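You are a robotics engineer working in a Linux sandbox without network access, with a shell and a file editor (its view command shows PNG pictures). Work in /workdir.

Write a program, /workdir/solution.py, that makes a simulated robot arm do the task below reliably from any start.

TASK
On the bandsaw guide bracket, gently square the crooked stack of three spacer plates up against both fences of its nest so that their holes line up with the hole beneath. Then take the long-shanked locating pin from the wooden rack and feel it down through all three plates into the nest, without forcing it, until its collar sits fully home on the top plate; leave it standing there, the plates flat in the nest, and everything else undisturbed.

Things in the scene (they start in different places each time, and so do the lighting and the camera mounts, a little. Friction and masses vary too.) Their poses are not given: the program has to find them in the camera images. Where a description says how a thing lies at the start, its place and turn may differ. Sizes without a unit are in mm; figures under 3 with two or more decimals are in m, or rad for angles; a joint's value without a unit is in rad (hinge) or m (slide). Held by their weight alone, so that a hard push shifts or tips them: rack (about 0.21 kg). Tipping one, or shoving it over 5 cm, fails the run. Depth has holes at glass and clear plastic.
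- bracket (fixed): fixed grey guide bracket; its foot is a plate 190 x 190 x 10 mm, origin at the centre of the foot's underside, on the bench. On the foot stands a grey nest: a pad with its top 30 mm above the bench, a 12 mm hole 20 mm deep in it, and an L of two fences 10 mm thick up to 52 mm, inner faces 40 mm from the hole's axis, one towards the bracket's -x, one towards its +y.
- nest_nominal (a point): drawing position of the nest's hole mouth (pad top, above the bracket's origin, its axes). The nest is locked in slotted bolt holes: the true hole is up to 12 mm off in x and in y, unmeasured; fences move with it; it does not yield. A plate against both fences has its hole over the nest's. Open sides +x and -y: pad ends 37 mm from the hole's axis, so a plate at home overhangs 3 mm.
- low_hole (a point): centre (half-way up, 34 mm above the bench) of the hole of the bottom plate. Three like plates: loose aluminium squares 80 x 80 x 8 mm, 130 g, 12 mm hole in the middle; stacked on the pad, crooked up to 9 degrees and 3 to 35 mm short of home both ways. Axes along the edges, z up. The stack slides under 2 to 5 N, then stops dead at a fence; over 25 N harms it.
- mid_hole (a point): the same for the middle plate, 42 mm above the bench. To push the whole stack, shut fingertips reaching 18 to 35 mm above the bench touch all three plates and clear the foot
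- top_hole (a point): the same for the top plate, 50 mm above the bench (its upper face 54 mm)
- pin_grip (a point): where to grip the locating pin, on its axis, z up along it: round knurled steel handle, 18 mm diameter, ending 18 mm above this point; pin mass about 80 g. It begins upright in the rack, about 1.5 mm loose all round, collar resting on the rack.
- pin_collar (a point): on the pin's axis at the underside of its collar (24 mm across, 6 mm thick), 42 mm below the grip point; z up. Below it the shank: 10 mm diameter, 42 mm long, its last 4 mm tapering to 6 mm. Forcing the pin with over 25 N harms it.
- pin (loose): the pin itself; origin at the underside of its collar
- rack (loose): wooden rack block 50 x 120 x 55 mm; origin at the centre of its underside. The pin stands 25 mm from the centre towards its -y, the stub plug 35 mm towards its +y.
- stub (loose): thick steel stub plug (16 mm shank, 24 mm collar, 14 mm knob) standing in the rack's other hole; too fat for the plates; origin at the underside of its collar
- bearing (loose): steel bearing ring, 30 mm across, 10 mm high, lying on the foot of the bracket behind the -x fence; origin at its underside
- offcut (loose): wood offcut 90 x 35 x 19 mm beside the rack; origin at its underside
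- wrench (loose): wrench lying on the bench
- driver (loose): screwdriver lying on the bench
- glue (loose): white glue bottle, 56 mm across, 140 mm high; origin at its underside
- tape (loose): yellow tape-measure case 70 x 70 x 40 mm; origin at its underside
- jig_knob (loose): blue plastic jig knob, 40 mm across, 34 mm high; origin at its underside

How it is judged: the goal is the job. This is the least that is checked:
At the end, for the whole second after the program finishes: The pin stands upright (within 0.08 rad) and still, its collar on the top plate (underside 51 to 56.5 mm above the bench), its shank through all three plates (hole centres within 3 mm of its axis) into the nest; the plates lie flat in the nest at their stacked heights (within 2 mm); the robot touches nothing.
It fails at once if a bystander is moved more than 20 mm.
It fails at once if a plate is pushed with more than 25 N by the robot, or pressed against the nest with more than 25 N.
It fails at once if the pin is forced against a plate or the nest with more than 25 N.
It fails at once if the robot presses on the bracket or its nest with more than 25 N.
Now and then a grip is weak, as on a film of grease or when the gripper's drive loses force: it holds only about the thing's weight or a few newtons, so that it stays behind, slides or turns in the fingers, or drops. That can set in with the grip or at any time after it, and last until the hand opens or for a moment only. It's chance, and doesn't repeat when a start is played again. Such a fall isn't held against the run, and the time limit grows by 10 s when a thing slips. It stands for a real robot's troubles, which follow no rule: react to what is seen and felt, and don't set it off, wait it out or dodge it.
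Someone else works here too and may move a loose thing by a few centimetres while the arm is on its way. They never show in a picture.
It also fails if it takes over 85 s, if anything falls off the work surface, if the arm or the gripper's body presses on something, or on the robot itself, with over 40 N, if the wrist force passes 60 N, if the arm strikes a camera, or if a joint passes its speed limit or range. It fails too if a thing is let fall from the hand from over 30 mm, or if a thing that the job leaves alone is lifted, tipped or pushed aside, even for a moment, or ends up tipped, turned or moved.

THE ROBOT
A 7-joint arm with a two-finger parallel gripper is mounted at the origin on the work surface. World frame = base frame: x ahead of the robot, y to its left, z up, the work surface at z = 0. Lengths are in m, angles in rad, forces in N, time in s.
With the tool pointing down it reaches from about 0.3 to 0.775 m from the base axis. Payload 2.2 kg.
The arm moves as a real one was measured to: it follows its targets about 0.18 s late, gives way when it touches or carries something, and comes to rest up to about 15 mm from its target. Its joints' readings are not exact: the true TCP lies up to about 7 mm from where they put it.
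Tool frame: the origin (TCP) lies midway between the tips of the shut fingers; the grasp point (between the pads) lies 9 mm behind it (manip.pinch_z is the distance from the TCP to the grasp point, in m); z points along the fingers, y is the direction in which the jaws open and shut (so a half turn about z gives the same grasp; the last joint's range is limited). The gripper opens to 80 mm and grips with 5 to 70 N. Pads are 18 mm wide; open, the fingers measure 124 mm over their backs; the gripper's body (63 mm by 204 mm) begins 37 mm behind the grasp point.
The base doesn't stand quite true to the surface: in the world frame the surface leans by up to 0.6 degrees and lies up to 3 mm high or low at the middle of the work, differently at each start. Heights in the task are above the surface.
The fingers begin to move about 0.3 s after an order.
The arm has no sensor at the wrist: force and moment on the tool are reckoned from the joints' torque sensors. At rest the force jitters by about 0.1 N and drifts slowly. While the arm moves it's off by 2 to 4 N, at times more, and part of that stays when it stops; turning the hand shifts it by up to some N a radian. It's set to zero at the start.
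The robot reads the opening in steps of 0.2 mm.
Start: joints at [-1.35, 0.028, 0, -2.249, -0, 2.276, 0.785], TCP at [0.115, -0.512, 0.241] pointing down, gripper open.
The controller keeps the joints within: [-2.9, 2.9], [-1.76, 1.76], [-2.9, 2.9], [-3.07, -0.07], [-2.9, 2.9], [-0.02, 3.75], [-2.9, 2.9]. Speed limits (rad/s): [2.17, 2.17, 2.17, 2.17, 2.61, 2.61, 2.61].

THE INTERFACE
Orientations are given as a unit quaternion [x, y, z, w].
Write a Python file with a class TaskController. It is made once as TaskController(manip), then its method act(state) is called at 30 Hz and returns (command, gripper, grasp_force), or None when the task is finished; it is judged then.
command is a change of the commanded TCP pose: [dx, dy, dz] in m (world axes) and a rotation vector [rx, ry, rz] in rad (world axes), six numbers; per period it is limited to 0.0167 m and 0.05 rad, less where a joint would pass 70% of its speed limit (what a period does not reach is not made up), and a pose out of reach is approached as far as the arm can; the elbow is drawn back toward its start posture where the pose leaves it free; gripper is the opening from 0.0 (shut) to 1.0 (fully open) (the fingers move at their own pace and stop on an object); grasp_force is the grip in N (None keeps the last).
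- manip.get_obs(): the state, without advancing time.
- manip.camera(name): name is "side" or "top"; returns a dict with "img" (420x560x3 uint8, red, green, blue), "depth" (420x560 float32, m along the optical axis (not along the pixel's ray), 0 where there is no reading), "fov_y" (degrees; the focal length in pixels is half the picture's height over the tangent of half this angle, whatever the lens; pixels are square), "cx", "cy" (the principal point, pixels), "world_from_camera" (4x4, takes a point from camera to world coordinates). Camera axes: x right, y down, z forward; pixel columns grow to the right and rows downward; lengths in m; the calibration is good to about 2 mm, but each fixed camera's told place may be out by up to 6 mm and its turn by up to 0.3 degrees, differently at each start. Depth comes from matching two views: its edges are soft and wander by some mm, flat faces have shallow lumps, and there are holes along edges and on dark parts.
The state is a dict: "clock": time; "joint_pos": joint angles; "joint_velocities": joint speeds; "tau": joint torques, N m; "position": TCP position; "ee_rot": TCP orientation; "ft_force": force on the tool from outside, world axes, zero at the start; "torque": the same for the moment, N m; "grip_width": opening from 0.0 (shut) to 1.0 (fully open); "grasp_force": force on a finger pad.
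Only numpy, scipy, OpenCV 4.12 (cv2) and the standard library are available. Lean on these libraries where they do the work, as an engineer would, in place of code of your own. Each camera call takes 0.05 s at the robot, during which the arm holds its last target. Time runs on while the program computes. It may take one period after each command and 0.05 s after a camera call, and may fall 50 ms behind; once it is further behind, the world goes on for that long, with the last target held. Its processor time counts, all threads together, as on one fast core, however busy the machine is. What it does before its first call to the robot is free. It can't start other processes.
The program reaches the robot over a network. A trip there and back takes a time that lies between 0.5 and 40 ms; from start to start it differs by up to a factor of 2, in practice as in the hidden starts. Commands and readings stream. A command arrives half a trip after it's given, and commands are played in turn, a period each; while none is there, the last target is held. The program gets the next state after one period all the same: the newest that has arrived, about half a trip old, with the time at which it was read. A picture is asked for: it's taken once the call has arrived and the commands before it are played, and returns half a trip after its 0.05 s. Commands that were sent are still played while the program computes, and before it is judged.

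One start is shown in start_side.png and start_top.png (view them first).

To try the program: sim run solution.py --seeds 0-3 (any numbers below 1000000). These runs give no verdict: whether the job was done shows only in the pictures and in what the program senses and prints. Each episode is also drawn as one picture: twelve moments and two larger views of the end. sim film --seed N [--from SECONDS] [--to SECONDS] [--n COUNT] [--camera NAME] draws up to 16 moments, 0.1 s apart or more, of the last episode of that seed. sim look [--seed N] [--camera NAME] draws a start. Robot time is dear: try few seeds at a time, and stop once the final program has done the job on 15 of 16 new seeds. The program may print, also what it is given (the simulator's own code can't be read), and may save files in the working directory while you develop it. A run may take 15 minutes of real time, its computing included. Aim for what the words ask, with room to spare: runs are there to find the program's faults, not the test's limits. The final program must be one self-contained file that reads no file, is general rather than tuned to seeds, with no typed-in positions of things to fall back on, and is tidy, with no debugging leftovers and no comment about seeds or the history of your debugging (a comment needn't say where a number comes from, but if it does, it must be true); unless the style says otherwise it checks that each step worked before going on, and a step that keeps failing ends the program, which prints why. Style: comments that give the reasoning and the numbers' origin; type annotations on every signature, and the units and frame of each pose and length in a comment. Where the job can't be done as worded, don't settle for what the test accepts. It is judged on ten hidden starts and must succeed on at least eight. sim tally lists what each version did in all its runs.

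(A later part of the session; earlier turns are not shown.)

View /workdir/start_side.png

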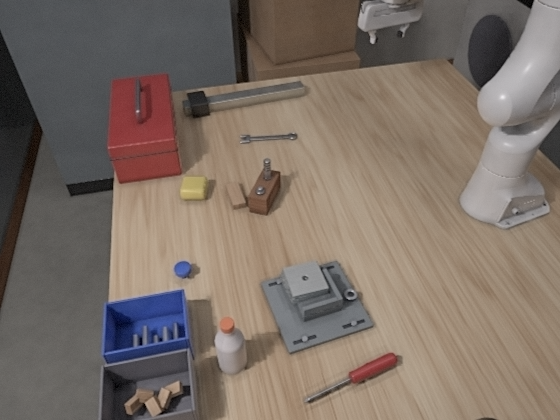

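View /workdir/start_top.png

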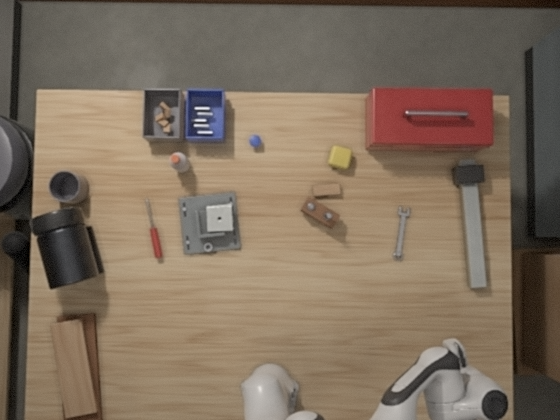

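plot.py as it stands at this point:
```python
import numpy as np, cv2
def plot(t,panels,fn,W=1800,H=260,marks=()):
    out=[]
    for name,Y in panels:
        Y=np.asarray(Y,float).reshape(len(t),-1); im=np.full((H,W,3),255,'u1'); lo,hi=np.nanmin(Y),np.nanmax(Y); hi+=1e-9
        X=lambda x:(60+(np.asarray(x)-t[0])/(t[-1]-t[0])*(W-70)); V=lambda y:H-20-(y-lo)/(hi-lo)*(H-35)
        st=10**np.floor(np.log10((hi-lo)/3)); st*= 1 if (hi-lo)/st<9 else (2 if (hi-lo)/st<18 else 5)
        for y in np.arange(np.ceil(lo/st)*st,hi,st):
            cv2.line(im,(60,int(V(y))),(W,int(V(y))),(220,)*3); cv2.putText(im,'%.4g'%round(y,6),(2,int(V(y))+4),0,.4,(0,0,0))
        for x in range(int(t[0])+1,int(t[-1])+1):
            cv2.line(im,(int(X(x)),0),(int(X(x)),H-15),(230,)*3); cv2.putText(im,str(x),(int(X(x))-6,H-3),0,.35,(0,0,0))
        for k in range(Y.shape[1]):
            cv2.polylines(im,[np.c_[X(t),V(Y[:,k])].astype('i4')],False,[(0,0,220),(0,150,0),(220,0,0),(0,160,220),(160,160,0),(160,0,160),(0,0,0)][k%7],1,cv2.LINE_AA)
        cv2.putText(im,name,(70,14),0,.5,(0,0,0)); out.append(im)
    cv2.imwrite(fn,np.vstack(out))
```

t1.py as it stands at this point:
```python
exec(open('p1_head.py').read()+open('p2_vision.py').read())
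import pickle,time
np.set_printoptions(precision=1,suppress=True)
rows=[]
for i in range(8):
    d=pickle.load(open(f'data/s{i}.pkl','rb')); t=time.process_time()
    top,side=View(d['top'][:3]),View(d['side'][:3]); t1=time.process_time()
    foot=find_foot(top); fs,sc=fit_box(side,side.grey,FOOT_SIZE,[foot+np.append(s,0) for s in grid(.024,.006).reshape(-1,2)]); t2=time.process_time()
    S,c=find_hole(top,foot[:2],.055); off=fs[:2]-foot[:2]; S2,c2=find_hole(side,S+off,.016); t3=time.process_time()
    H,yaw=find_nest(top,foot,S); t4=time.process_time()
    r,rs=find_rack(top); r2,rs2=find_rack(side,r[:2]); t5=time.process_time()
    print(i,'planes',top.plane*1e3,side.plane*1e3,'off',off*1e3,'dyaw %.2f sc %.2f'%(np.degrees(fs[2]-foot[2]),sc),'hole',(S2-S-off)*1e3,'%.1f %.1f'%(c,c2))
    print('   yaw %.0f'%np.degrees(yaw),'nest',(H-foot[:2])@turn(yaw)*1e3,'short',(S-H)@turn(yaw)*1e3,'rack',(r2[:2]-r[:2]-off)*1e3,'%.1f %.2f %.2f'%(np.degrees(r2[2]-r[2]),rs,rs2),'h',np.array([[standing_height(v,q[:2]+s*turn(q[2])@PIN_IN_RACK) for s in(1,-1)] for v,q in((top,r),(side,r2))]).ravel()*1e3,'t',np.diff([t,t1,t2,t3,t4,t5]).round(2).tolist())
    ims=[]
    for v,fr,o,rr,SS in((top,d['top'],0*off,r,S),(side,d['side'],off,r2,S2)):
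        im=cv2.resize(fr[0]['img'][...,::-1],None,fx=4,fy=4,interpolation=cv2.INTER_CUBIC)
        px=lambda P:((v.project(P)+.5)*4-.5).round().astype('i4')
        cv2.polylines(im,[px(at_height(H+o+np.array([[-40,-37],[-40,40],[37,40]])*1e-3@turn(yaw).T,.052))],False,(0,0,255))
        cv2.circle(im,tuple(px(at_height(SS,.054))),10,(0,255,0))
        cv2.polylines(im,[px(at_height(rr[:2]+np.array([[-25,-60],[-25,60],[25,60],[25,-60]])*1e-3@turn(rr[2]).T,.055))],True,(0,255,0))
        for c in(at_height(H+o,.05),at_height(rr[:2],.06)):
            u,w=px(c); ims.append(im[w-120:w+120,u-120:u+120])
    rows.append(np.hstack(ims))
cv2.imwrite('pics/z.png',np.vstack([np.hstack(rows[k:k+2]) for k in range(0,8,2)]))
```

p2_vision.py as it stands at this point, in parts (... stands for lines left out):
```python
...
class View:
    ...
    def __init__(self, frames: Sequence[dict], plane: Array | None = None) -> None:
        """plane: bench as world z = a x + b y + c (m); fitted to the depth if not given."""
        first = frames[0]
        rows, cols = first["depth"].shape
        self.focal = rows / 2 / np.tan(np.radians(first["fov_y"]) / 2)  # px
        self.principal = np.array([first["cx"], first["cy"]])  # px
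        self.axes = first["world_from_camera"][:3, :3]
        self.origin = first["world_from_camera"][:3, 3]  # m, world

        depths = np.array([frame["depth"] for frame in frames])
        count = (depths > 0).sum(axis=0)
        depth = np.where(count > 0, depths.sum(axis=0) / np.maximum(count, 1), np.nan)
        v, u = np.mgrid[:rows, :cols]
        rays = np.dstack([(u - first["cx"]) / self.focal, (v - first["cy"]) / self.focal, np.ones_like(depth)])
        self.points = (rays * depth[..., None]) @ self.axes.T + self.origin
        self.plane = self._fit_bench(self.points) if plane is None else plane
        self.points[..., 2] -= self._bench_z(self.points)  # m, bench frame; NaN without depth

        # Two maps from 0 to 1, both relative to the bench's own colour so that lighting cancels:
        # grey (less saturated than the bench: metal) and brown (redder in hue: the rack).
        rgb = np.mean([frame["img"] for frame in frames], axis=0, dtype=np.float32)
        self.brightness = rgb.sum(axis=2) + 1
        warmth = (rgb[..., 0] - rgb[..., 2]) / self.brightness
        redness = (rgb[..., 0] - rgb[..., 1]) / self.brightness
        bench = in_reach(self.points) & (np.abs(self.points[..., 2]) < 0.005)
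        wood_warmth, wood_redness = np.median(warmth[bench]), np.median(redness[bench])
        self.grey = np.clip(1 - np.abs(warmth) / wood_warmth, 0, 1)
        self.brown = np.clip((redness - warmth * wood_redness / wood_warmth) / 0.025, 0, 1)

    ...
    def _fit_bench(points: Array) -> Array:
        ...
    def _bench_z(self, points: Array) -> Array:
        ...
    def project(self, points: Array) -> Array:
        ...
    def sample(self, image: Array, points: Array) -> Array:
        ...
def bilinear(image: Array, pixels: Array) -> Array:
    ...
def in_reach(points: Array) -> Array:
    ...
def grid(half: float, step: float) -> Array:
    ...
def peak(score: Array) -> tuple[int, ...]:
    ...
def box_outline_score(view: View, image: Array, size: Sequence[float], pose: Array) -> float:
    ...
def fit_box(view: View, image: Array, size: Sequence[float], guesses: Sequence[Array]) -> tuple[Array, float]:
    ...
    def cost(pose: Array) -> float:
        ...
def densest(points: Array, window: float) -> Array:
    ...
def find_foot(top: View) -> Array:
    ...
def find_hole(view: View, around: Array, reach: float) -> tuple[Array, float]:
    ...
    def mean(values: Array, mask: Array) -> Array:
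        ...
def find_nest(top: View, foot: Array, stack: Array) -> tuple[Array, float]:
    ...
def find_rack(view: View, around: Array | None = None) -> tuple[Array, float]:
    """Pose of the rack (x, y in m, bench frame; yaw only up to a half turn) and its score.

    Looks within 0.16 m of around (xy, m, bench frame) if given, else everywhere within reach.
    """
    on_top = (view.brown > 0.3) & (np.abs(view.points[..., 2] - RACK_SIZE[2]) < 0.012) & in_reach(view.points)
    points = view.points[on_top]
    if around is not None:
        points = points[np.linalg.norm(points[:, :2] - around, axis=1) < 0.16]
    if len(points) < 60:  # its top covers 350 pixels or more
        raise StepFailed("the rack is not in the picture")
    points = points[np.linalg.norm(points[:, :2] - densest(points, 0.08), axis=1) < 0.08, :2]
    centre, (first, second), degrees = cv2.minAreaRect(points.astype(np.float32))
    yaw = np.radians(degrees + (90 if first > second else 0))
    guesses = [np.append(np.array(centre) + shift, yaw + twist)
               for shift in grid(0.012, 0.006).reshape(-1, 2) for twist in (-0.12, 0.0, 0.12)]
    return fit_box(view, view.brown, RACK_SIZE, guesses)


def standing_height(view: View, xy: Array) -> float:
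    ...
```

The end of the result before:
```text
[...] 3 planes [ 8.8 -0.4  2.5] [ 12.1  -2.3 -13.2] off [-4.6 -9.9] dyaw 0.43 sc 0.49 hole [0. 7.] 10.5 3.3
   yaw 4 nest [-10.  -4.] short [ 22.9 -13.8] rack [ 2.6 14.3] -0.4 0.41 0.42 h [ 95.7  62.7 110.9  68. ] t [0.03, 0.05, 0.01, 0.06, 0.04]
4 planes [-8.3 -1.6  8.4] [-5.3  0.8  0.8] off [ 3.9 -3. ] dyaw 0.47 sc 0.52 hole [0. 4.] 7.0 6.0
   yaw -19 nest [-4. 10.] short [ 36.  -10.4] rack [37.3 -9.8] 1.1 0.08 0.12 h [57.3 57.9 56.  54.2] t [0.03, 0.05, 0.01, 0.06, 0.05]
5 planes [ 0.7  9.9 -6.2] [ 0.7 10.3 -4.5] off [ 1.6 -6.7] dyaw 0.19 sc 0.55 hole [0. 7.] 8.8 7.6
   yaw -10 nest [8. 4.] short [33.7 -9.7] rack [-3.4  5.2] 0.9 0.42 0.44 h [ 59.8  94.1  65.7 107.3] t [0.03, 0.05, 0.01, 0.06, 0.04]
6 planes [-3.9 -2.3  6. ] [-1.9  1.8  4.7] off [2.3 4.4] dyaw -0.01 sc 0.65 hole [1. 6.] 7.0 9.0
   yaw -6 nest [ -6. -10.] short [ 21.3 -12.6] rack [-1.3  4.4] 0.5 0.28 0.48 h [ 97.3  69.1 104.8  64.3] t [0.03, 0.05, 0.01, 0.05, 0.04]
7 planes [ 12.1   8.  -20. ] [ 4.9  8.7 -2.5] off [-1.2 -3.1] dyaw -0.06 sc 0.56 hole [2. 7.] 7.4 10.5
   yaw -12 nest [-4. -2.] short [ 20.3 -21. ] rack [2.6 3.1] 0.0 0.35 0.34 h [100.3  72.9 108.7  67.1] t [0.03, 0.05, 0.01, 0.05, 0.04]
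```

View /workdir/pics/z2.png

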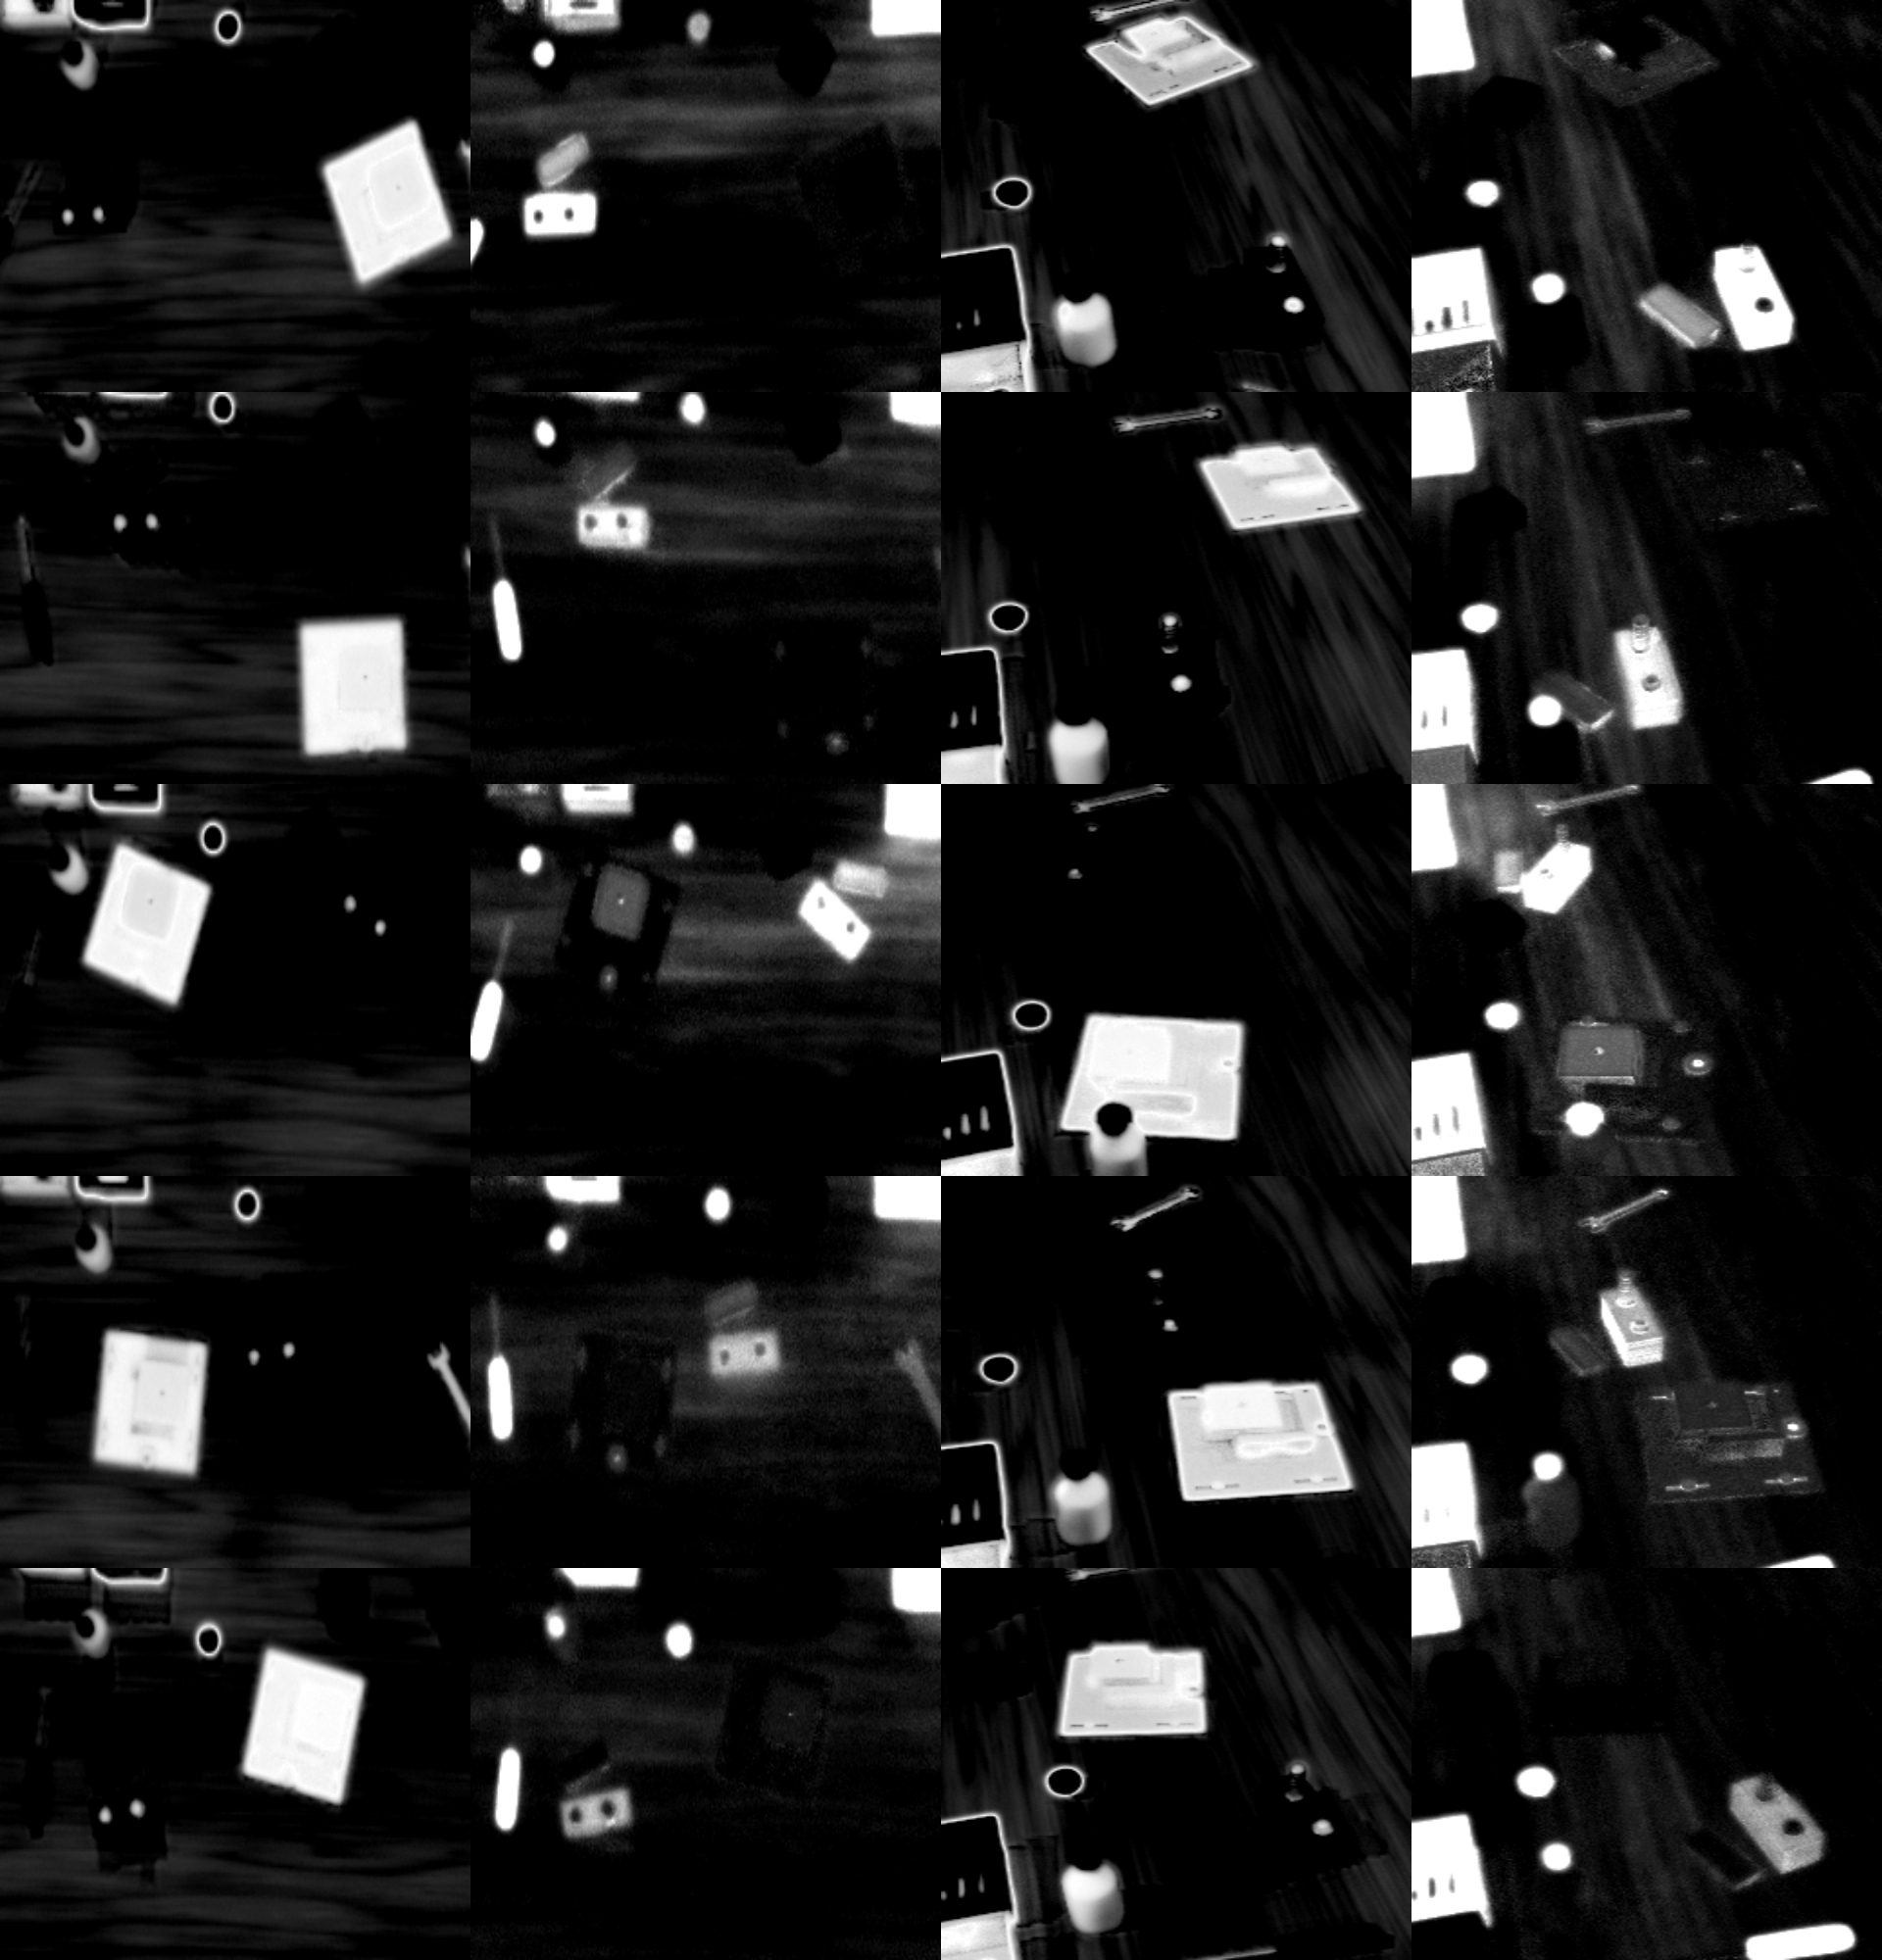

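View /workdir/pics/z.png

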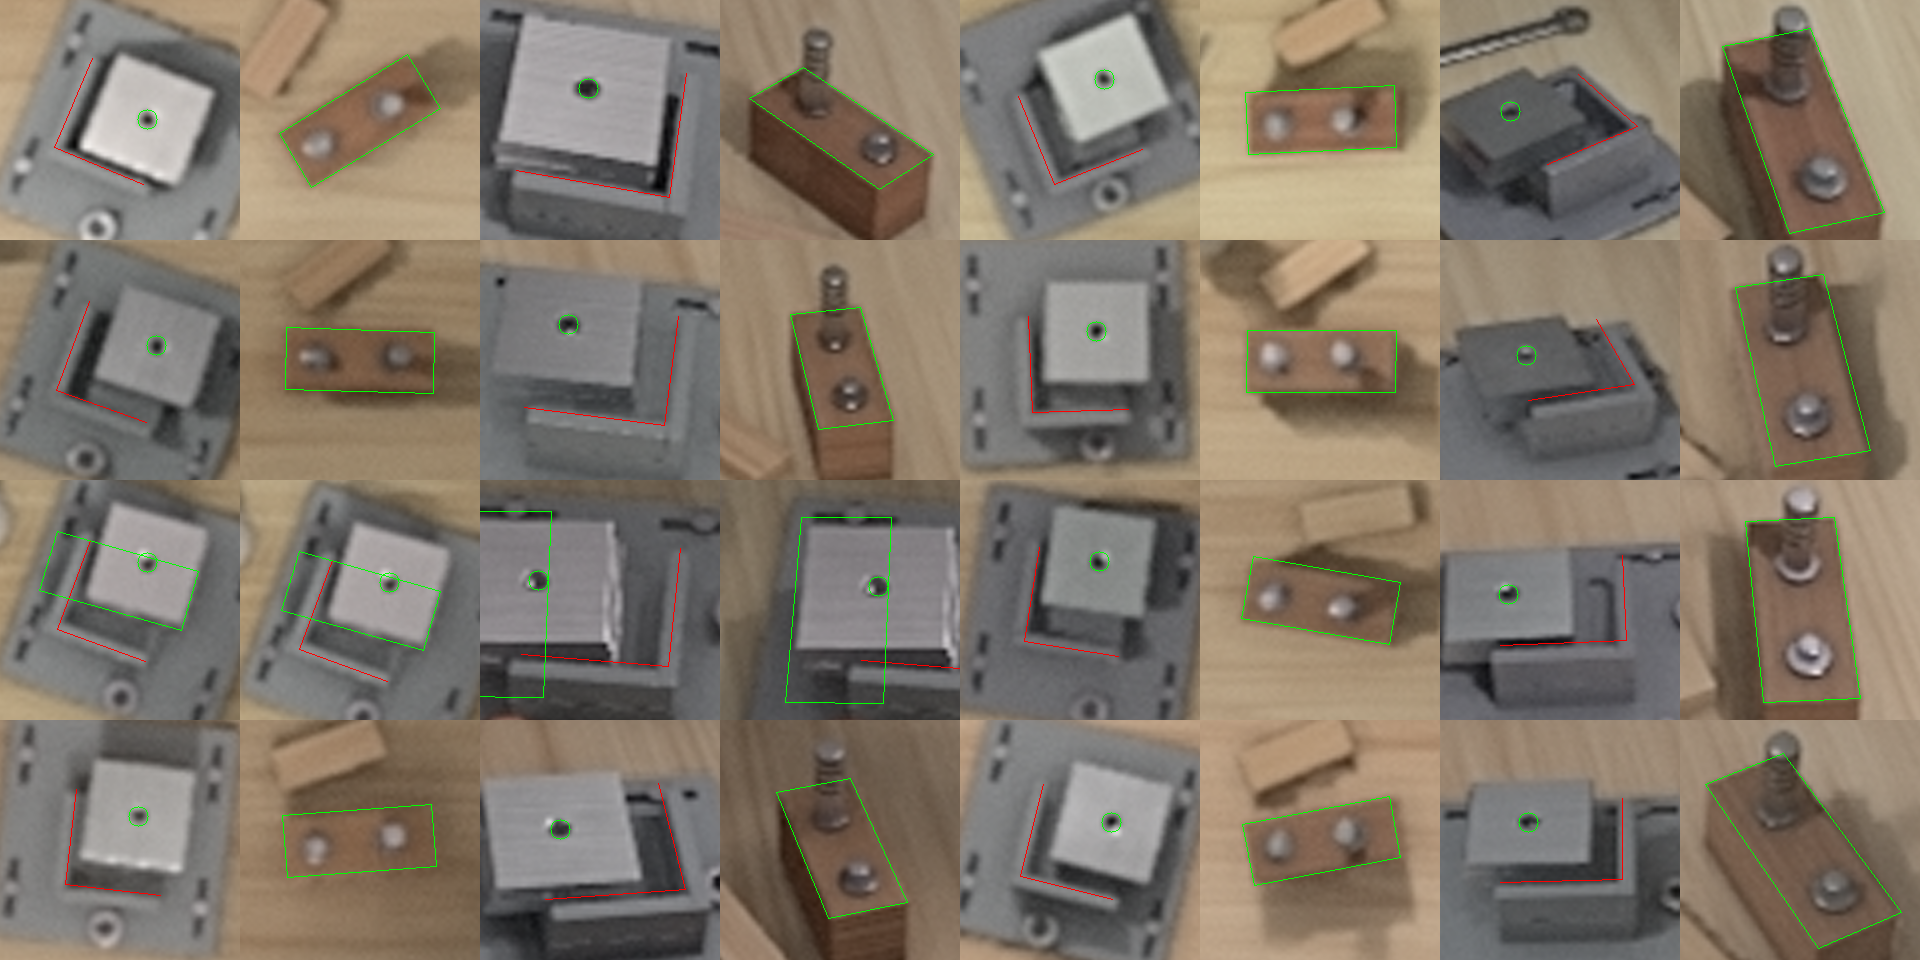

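```bash
cd /workdir; python3 - <<'E'
s=open('p2_vision.py').read()
s=s.replace("""    on_top = (view.brown > 0.3) & (np.abs(view.points[..., 2] - RACK_SIZE[2]) < 0.012) & in_reach(view.points)
    points = view.points[on_top]
""","""    level = np.abs(view.points[..., 2] - RACK_SIZE[2]) < 0.010
    points = view.points[level & (view.brown > 0.1) & (view.grey < 0.3) & in_reach(view.points)]
""").replace("/ 0.025, 0, 1)","/ 0.03, 0, 1)")
open('p2_vision.py','w').write(s)
E
python3 t1.py | grep yaw.*nest
cat > p3_arm.py <<'E'
# ---------------------------------------------------------------------------------- motion


def pointing_down(yaw: float) -> Rotation:
    """Tool orientation (world) with the fingers straight down and tool x at yaw (rad)."""
    return Rotation.from_euler("xz", [np.pi, yaw])


class Arm:
    """Makes the TCP follow a goal pose (world), and offers moves in free space and by touch.

    Joint friction leaves the bare arm up to 10 mm and 2 degrees off its target, so a PI loop
    on the measured pose is put around it. Along a direction in which the arm is feeling for
    contact the loop is off, so that the arm stays as soft as it was built.
    """

    LAG = 6  # periods; the arm's 0.18 s plus the network
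    GAIN_P, GAIN_I = 0.7, 5.0  # 1 and 1/s; the loop crosses over near 1 / lag
    MAX_TRIM = np.array([0.03] * 3 + [0.08] * 3)  # m and rad, about three times the dead band

    def __init__(self, state: dict) -> None:
        self.forces: deque[Array] = deque(maxlen=20)  # N, world
        self.track: deque[Array] = deque(maxlen=8)  # m, world
        self.sense(state)
        self.goal, self.goal_rot = self.position.copy(), self.rotation
        self.sent, self.sent_rot = self.position.copy(), self.rotation
        self.past_goals = deque([(self.goal, self.goal_rot)], maxlen=self.LAG + 1)
        self.trim = np.zeros(6)  # the loop's integral: m and rad, world
        self.soft_axis = np.zeros(3)  # unit vector (world) while feeling, else zero
        self.force_zero = np.zeros(3)  # N, world
        self.opening, self.grip_force = MAX_OPENING, 40.0  # m, N

    def sense(self, state: dict) -> None:
        """Take in one period's readings."""
        self.clock = float(state["clock"])
        self.joints = np.array(state["joint_pos"])
        self.position = np.array(state["position"])  # m, world
        self.rotation = Rotation.from_quat(state["ee_rot"])
        self.width = float(state["grip_width"]) * MAX_OPENING  # m
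        self.forces.append(np.array(state["ft_force"]))
        self.track.append(self.position)

    def command(self) -> tuple[Array, float, float]:
        """This period's order to the robot."""
        self.past_goals.append((self.goal.copy(), self.goal_rot))
        due, due_rot = self.past_goals[0]  # where the arm should be by now
        error = np.append(due - self.position, (due_rot * self.rotation.inv()).as_rotvec())
        error[:3] -= self.soft_axis * (self.soft_axis @ error[:3])
        self.trim = np.clip(self.trim + self.GAIN_I * DT * error, -self.MAX_TRIM, self.MAX_TRIM)
        lead = self.trim + self.GAIN_P * error
        # Stay inside the interface's limits per period, so that `sent` remains its true target.
        step = limited(self.goal + lead[:3] - self.sent, 0.016)
        twist = limited((Rotation.from_rotvec(lead[3:]) * self.goal_rot * self.sent_rot.inv()).as_rotvec(), 0.048)
        self.sent = self.sent + step
        self.sent_rot = Rotation.from_rotvec(twist) * self.sent_rot
        return np.append(step, twist), self.opening / MAX_OPENING, self.grip_force

    @property
    def force(self) -> Array:
        """Contact force on the tool (N, world), averaged over 0.1 s."""
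        return np.mean(list(self.forces)[-3:], axis=0) - self.force_zero

    def tare(self) -> None:
        """Zero the force on its mean over the last 0.7 s, which must have been free of contact."""
        self.force_zero = np.mean(self.forces, axis=0)

    def nearest_yaw(self, yaw: float, xy: Array) -> float:
        """Yaw or its half turns, whichever is nearest and leaves the wrist room at xy (m, world)."""
        heading = self.goal_rot.apply([1.0, 0.0, 0.0])
        # With the fingers down, joint 7 = bearing of the TCP - yaw + pi / 4; its limit is 2.9.
        centre = np.arctan2(xy[1], xy[0]) + np.pi / 4
        now = centre + wrapped(np.arctan2(heading[1], heading[0]) - centre)
        options = [centre + wrapped(yaw + half_turn - centre) for half_turn in (0.0, np.pi)]
        return min((option for option in options if abs(option - centre) < 2.3), key=lambda option: abs(option - now))

    def wait(self, seconds: float) -> Steps:
        """Hold the goal."""
        for _ in range(round(seconds / DT)):
            yield

    def move(self, position: Array, rotation: Rotation | None = None, speed: float = 0.25) -> Steps:
        """Move the goal smoothly to a pose (m, world) at a mean speed (m/s)."""
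        start, start_rot = self.goal.copy(), self.goal_rot
        twist = np.zeros(3) if rotation is None else (rotation * start_rot.inv()).as_rotvec()
        distance = np.linalg.norm(position - start)
        # The profile peaks at 1.5 times its mean: 0.9 rad/s stays inside the 1.5 rad/s allowed.
        # The last term holds the acceleration under 1.5 m/s^2.
        seconds = max(distance / speed, np.linalg.norm(twist) / 0.9, 2 * np.sqrt(distance))
        for share in np.linspace(0, 1, int(seconds / DT) + 2)[1:]:
            eased = share * share * (3 - 2 * share)
            self.goal = start + eased * (position - start)
            self.goal_rot = Rotation.from_rotvec(eased * twist) * start_rot
            yield

    def settle(self, tolerance: float, timeout: float = 1.5) -> Steps:
        """Wait until the TCP has stayed within tolerance (m) of the goal for 0.1 s."""
        calm = 0
        for _ in range(round(timeout / DT)):
            # An angle counts by how far it would move the tip of a held pin, 0.075 m away.
            tilt = np.linalg.norm((self.goal_rot * self.rotation.inv()).as_rotvec()[:2])
            calm = calm + 1 if max(np.linalg.norm(self.goal - self.position), 0.075 * tilt) < tolerance else 0
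            if calm >= 3:
                return
            yield
        if np.linalg.norm(self.goal - self.position) > 0.01:
            raise StepFailed(f"the arm does not reach {self.goal.round(3)}")

    def feel(self, direction: Array, distance: float, speed: float, force: float, comply: bool = False) -> Steps:
        """Advance along direction (world) until held up by force (N); False if distance (m) ran out.

        The goal's speed (m/s) tapers as the force builds, which keeps the overshoot small in
        spite of the lag. With comply the goal also gives way to sideways forces. The arm is
        left pressing: follow with relax().
        """
        self.soft_axis = axis = direction / np.linalg.norm(direction)
        start = self.position
        for _ in range(round((distance / speed + 4.0) / DT)):
            against = -self.force @ axis
            sideways = self.force + against * axis
            # Sideways force counts too, or a slanting contact could build up unnoticed.
            load = np.hypot(max(against, 0.0), 0.0 if comply else np.linalg.norm(sideways))
            stalled = (self.track[-1] - self.track[0]) @ axis < 0.0004  # under 2 mm/s
            if (load > force - 1.5 and stalled) or load > force + 3.0:
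                return True
            if (self.position - start) @ axis > distance:
                return False
            self.goal = self.goal + axis * speed * DT * np.clip((force - load) / 4.0, -0.5, 1.0)
            if comply:  # 2 mm/s per N, beyond the 2.5 N that the reading wanders by
                self.goal += limited(0.002 * (sideways - limited(sideways, 2.5)), 0.01) * DT
            yield
        return True

    def relax(self) -> None:
        """Stop pressing: put the goal, along the soft axis, where the TCP is."""
        axis, self.soft_axis = self.soft_axis, np.zeros(3)
        self.goal = self.goal + axis * (axis @ (self.position - self.goal))
        self.trim[:3] -= axis * (axis @ self.trim[:3])
        self.past_goals = deque([(self.goal.copy(), self.goal_rot)], maxlen=self.LAG + 1)

    def set_fingers(self, opening: float, force: float) -> Steps:
        """Order an opening (m) and grip force (N), and wait for the fingers to stop."""
        self.opening, self.grip_force = opening, force
        yield from self.wait(0.4)  # they start 0.3 s after the order
        for _ in range(15):
            before = self.width
            yield from self.wait(0.1)
            if abs(self.width - before) < 0.0005:
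                return


E
cat >> p1_head.py <<'E'
def wrapped(angle: float) -> float:
    """The same angle (rad) within +-pi."""
    return (angle + np.pi) % (2 * np.pi) - np.pi


E
cat > p4_task.py <<'E'
# ------------------------------------------------------------------------------------ task

TRAVEL_Z = 0.175  # m, TCP; clears the 140 mm bottle, and a held pin's tip clears rack and stub
PUSH_Z = 0.024  # m, TCP; in the 18 to 35 mm that reach all three plates
PUSH_OPENING = 0.064  # m; puts each finger 5 mm past the middle of its side of the stack
PUSH_FORCE = 11.0  # N; over 5 N of sliding plus 3 N of misreading, far under the 25 N limit
SEAT_FORCE = 8.0  # N
GRIP_FORCE = 50.0


class TaskController:
    """Runs the job as one routine, a control period at a time."""

    def __init__(self, manip: Any) -> None:
        self.manip = manip
        self.arm: Arm | None = None
        self.routine = self.job()
        self.planes: dict[str, Array] = {}  # each camera's bench plane, from its first look

    def act(self, state: dict) -> tuple[Array, float, float] | None:
        """One control period."""
        if self.arm is None:
            self.arm = Arm(state)
        self.arm.sense(state)
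        try:
            next(self.routine)
        except StopIteration:
            return None
        return self.arm.command()

    def say(self, message: str) -> None:
        """Report progress."""
        print(f"{self.arm.clock:5.1f} s  {message}")

    def look(self, camera: str, frames: int = 2) -> View:
        """Take and average some frames of a camera."""
        view = View([self.manip.camera(camera) for _ in range(frames)], self.planes.get(camera))
        self.planes[camera] = view.plane
        return view

    def job(self) -> Steps:
        try:
            self.survey()
            yield from self.square_stack()
            yield from self.take_pin()
            yield from self.insert_pin()
        except StepFailed as failure:
            self.say(f"giving up: {failure}")

    def survey(self) -> None:
        top, side = self.look("top", 3), self.look("side", 3)
        foot = find_foot(top)
        stack, _ = find_hole(top, foot[:2], 0.06)
        nest, self.yaw = find_nest(top, foot, stack)
        stack_side, _ = find_hole(side, stack, 0.03)
        rack, _ = find_rack(top)
        rack_side, _ = find_rack(side, rack[:2])
        self.side_to_world = (stack - stack_side) / 2
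        self.stack = stack_side + self.side_to_world
        self.hole = self.stack + nest - stack
        self.rack_trim = (rack[:2] - rack_side[:2] - stack + stack_side) / 2
        self.rack = rack_side
        self.say(f"hole {self.hole.round(4)} yaw {np.degrees(self.yaw):.1f} short {((stack-nest)@turn(self.yaw)*1e3).round(1)} s2w {self.side_to_world*1e3} trim {self.rack_trim*1e3}")

    def square_stack(self) -> Steps:
        arm, axes = self.arm, turn(self.yaw)
        inward = [at_height(-axes[:, 0], 0.0), at_height(axes[:, 1], 0.0)]
        outward = axes @ [1.0, -1.0]
        stand_off = PLATE_HALF - (PUSH_OPENING / 2 - PAD_HALF_WIDTH) / np.sqrt(2)
        start = self.stack + outward * (stand_off + 0.022)
        self.hand = pointing_down(arm.nearest_yaw(self.yaw - np.pi / 4, start))
        arm.opening = PUSH_OPENING
        yield from arm.move(at_height(start, TRAVEL_Z), self.hand, 0.3)
        yield from arm.move(at_height(start, STACK_TOP + 0.016))
        yield from arm.settle(0.003)
        arm.tare()
        blocked = yield from arm.feel(-UP, arm.position[2] - PUSH_Z - 0.004, 0.035, 8.0)
        arm.relax()
        self.say(f"down {blocked} {arm.position}")
        arm.goal[2] = PUSH_Z
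        yield from arm.settle(0.002)
        arm.tare()
        for target in (self.stack + outward * stand_off, self.hole + outward * (stand_off + 0.003)):
            way = at_height(target - arm.position[:2], 0.0)
            blocked = yield from arm.feel(way, np.linalg.norm(way), 0.025, 9.0)
            arm.relax()
            self.say(f"approach {blocked} {arm.force.round(1)}")
            if blocked:
                yield from arm.move(arm.goal + at_height(0.002 * outward, 0.0))
                yield from arm.wait(0.3)
                break
        stops = [[], []]
        for k in (0, 1, 0, 1, 0, 1):
            blocked = yield from arm.feel(inward[k], 0.05, 0.018, PUSH_FORCE)
            edges = arm.position + arm.rotation.apply([[x, y, -0.018] for x in (-PAD_HALF_WIDTH, PAD_HALF_WIDTH) for y in (-arm.width / 2, arm.width / 2)])
            stops[k].append(np.sort(edges @ inward[k])[1] + PLATE_HALF)
            self.say(f"press {k} {blocked} {(stops[k][-1] - self.hole @ inward[k][:2]) * 1e3:.2f} F {arm.force[:2] @ axes} w {arm.width*1e3:.1f}")
            arm.relax()
            yield from arm.move(arm.goal - 0.002 * inward[k])
            yield from arm.wait(0.3)
        felt = stops[0][-1] * inward[0][:2] + stops[1][-1] * inward[1][:2]
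        yield from arm.move(arm.goal + at_height(0.007 * outward, 0.0))
        yield from arm.settle(0.002)
        yield from arm.move(at_height(arm.goal[:2], TRAVEL_Z))
        yield from arm.settle(0.01)
        side = self.look("side")
        seen, contrast = find_hole(side, self.hole - self.side_to_world, 0.02)
        self.say(f"hole seen {(seen + self.side_to_world - self.hole) @ axes * 1e3} c {contrast:.1f} s2w {(felt - seen) * 1e3}")
        self.side_to_world = felt - seen
        self.hole = felt

    def locate_pin(self) -> Array:
        side = self.look("side")
        self.rack, score = find_rack(side, self.rack[:2])
        places = [self.rack[:2] + sign * turn(self.rack[2]) @ PIN_IN_RACK for sign in (1, -1)]
        pin = max(places, key=lambda place: standing_height(side, place))
        self.say(f"pin {pin * 1e3} score {score:.2f} h {standing_height(side, pin):.3f}")
        self.to_camera = np.arctan2(*(side.origin[:2] - pin)[::-1])
        return pin + self.side_to_world + self.rack_trim

    def take_pin(self) -> Steps:
        arm = self.arm
        grip_z = RACK_SIZE[2] + GRIP_ABOVE_COLLAR - self.manip.pinch_z - 0.003
        pin = self.locate_pin()
        yaw = arm.nearest_yaw(self.to_camera, pin)
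        arm.opening = 0.05
        yield from arm.move(at_height(pin, TRAVEL_Z), pointing_down(yaw))
        yield from arm.move(at_height(pin, 0.14))
        yield from arm.settle(0.003)
        pin = self.locate_pin()
        yield from arm.move(at_height(pin, 0.135))
        yield from arm.move(at_height(pin, grip_z), speed=0.06)
        yield from arm.settle(0.001)
        arm.tare()
        yield from arm.set_fingers(0.0, 15.0)
        centred = arm.position
        self.say(f"pinch w {arm.width*1e3:.1f} F {arm.force}")
        yield from arm.set_fingers(0.036, 15.0)
        self.look("side")
        yaw2 = arm.nearest_yaw(yaw + np.pi / 2, pin)
        yield from arm.move(arm.goal, pointing_down(yaw2))
        yield from arm.settle(0.0007)
        arm.tare()
        yield from arm.set_fingers(0.0, GRIP_FORCE)
        self.say(f"grip w {arm.width*1e3:.1f} F {arm.force} off {arm.rotation.inv().apply(centred - arm.position)*1e3}")
        self.seat_z = arm.position[2] - RACK_SIZE[2] + STACK_TOP
        yield from arm.move(at_height(pin, TRAVEL_Z), speed=0.07)

    def insert_pin(self) -> Steps:
        arm = self.arm
        yield from arm.move(at_height(self.hole, TRAVEL_Z), pointing_down(arm.nearest_yaw(self.yaw + np.pi / 2, self.hole)), speed=0.2)
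        yield from arm.move(at_height(self.hole, self.seat_z + SHANK_LENGTH + 0.03))
        yield from arm.settle(0.001)
        self.look("side")
        arm.tare()
        self.say(f"w {arm.width*1e3:.1f}")
        blocked = yield from arm.feel(-UP, 0.08, 0.016, SEAT_FORCE, comply=True)
        self.say(f"insert {blocked} h {(arm.position[2] - self.seat_z)*1e3:.1f} off {(arm.position[:2]-self.hole)@turn(self.yaw)*1e3} F {arm.force}")
        arm.relax()
        yield from arm.set_fingers(0.05, 20.0)
        yield from arm.move(at_height(arm.goal[:2], TRAVEL_Z))
        yield from arm.settle(0.005)
        self.look("side")
E
cat > devtail.py <<'E'


import pickle, time
_Base = TaskController
class TaskController(_Base):
    def __init__(s, m):
        super().__init__(m); s.L=[]; s.P=[]; s.M=[]; s.fn='data/r_%d.pkl'%time.time_ns()
        outer=s
        class W:
            pinch_z=m.pinch_z
            def get_obs(w): return m.get_obs()
            def camera(w,n):
                f=m.camera(n); outer.P.append((len(outer.L),n,f)); return f
        s.manip=W(); print('LOG',s.fn)
        np.set_printoptions(precision=3,suppress=True)
    def __del__(s):
        pass
    def dump(s): pickle.dump((s.L,s.P),open(s.fn,'wb'))
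    def act(s,st):
        try: r=super().act(st)
        except Exception: s.dump(); raise
        a=s.arm; s.L.append(dict(st,goal=a.goal.copy(),grot=a.goal_rot.as_quat(),sent=a.sent.copy(),F=a.force,op=a.opening))
        if r is None or (len(s.L)%150==0): 
            if r is None: s.dump()
            else: pickle.dump((s.L,[]),open(s.fn,'wb'))
        return r
E
cat > go.sh <<'E'
#!/bin/bash
cd /workdir; cat p1_head.py p2_vision.py p3_arm.py p4_task.py > solution.py; cat solution.py devtail.py $2 > dev.py
sim run dev.py --seeds $1 > out.txt 2>&1
python3 - <<'P'
import re,os
seed=None
for l in open('out.txt'):
    m=re.match(r'seed (\d+):',l)
    if m: seed=m[1]
    m=re.search(r'LOG (\S+)',l)
    if m:
        if os.path.exists(m[1]): os.rename(m[1],f'data/run{seed}.pkl')
    elif 'printed:' not in l: print(l.rstrip().replace('(forces smoothed over 0.04 s; joint_speed as a share of its limit)',''))
P
E
chmod +x go.sh
cat > pl.py <<'E'
import pickle,sys; from plot import *
from scipy.spatial.transform import Rotation as R
L,P=pickle.load(open(f'data/run{sys.argv[1]}.pkl','rb'))
if len(sys.argv)>2: L=[l for l in L if float(sys.argv[2])<l['clock']<float(sys.argv[3])]
g=lambda k:np.array([l[k] for l in L]); t=g('clock')
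er=np.degrees((R.from_quat(g('ee_rot'))*R.from_quat(g('grot')).inv()).as_rotvec())
plot(t,[('z',g('position')[:,2]*1e3),('pos-goal',np.clip((g('position')-g('goal'))*1e3,-8,8)),('sent-pos',np.clip((g('sent')-g('position'))*1e3,-30,30)),('rot err',np.clip(er,-2,2)),('F',g('F')),('w, gf',np.c_[g('grip_width')*80,g('grasp_force')])],'pics/z.png',H=220)
E
./go.sh 0; python3 pl.py 0
```

View /workdir/pics/z.png

```text
   yaw -23 nest [10. 12.] short [  8.7 -20.5] rack [2.3 5.2] -0.3 0.61 0.66 h [100.2  62.1 101.4  60.1] t [0.05, 0.04, 0.01, 0.05, 0.04]
   yaw 20 nest [-12.  10.] short [ 24.  -29.4] rack [0.6 9.5] -180.6 0.62 0.72 h [ 61.6  94.2 108.4  66. ] t [0.04, 0.04, 0.01, 0.05, 0.04]
   yaw -19 nest [6. 6.] short [ 20.9 -23.3] rack [4.5 3.5] 180.6 0.51 0.57 h [ 98.3  66.6  65.7 105.3] t [0.03, 0.05, 0.01, 0.05, 0.04]
   yaw 4 nest [-10.  -4.] short [ 22.9 -13.8] rack [ 2.7 14.3] -0.3 0.34 0.35 h [ 95.7  62.7 110.9  68. ] t [0.03, 0.05, 0.01, 0.06, 0.04]
   yaw -19 nest [-4. 10.] short [ 36.  -10.4] rack [2.9 1.1] 1.3 0.49 0.50 h [59.1 93.  58.5 97.1] t [0.03, 0.04, 0.01, 0.05, 0.04]
   yaw -10 nest [8. 4.] short [33.7 -9.7] rack [-3.6  5. ] 1.0 0.35 0.37 h [ 59.8  94.1  65.7 107.3] t [0.03, 0.05, 0.01, 0.06, 0.04]
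   yaw -6 nest [ -6. -10.] short [ 21.3 -12.6] rack [-1.8  4.5] 0.1 0.23 0.44 h [ 97.3  69.1 104.8  64.3] t [0.03, 0.04, 0.01, 0.05, 0.04]
   yaw -12 nest [-4. -2.] short [ 20.3 -21. ] rack [2.5 3.1] -0.0 0.29 0.28 h [100.3  72.9 108.7  67.1] t [0.03, 0.04, 0.01, 0.05, 0.04]
seed 0: ran (25.72 s, 0.14 s of it while the program computed)
  peaks : {'wrist_N': 10.12, 'joint_speed': 0.52}
      0.0 s  hole [0.542 0.263] yaw -22.5 short [  8.7 -20.5] s2w [3.5 1.5] trim [-0.146 -0.617]
      6.9 s  down False [0.567 0.18  0.028]
      8.6 s  approach False [ 1.3 -1.7 -0.8]
     10.3 s  approach True [-0.6 -7.1  4.1]
     12.5 s  press 0 True -2.99 F [8.703 2.483] w 64.0
     14.3 s  press 1 True -5.53 F [-1.05  -7.958] w 64.0
     16.1 s  press 0 True -3.12 F [8.561 1.492] w 64.0
     18.0 s  press 1 True -5.65 F [-0.795 -9.155] w 64.0
     19.5 s  press 0 True -3.29 F [9.031 1.123] w 64.0
     21.5 s  press 1 True -5.53 F [ 0.041 -7.775] w 64.0
     24.1 s  hole seen [ 1.371 -5.926] c 10.9 s2w [5.419 1.13 ]
     24.1 s  giving up: the rack is not in the picture
seed 0 drawn, picture: /workdir/pics/film_10_0.png
1 run
```

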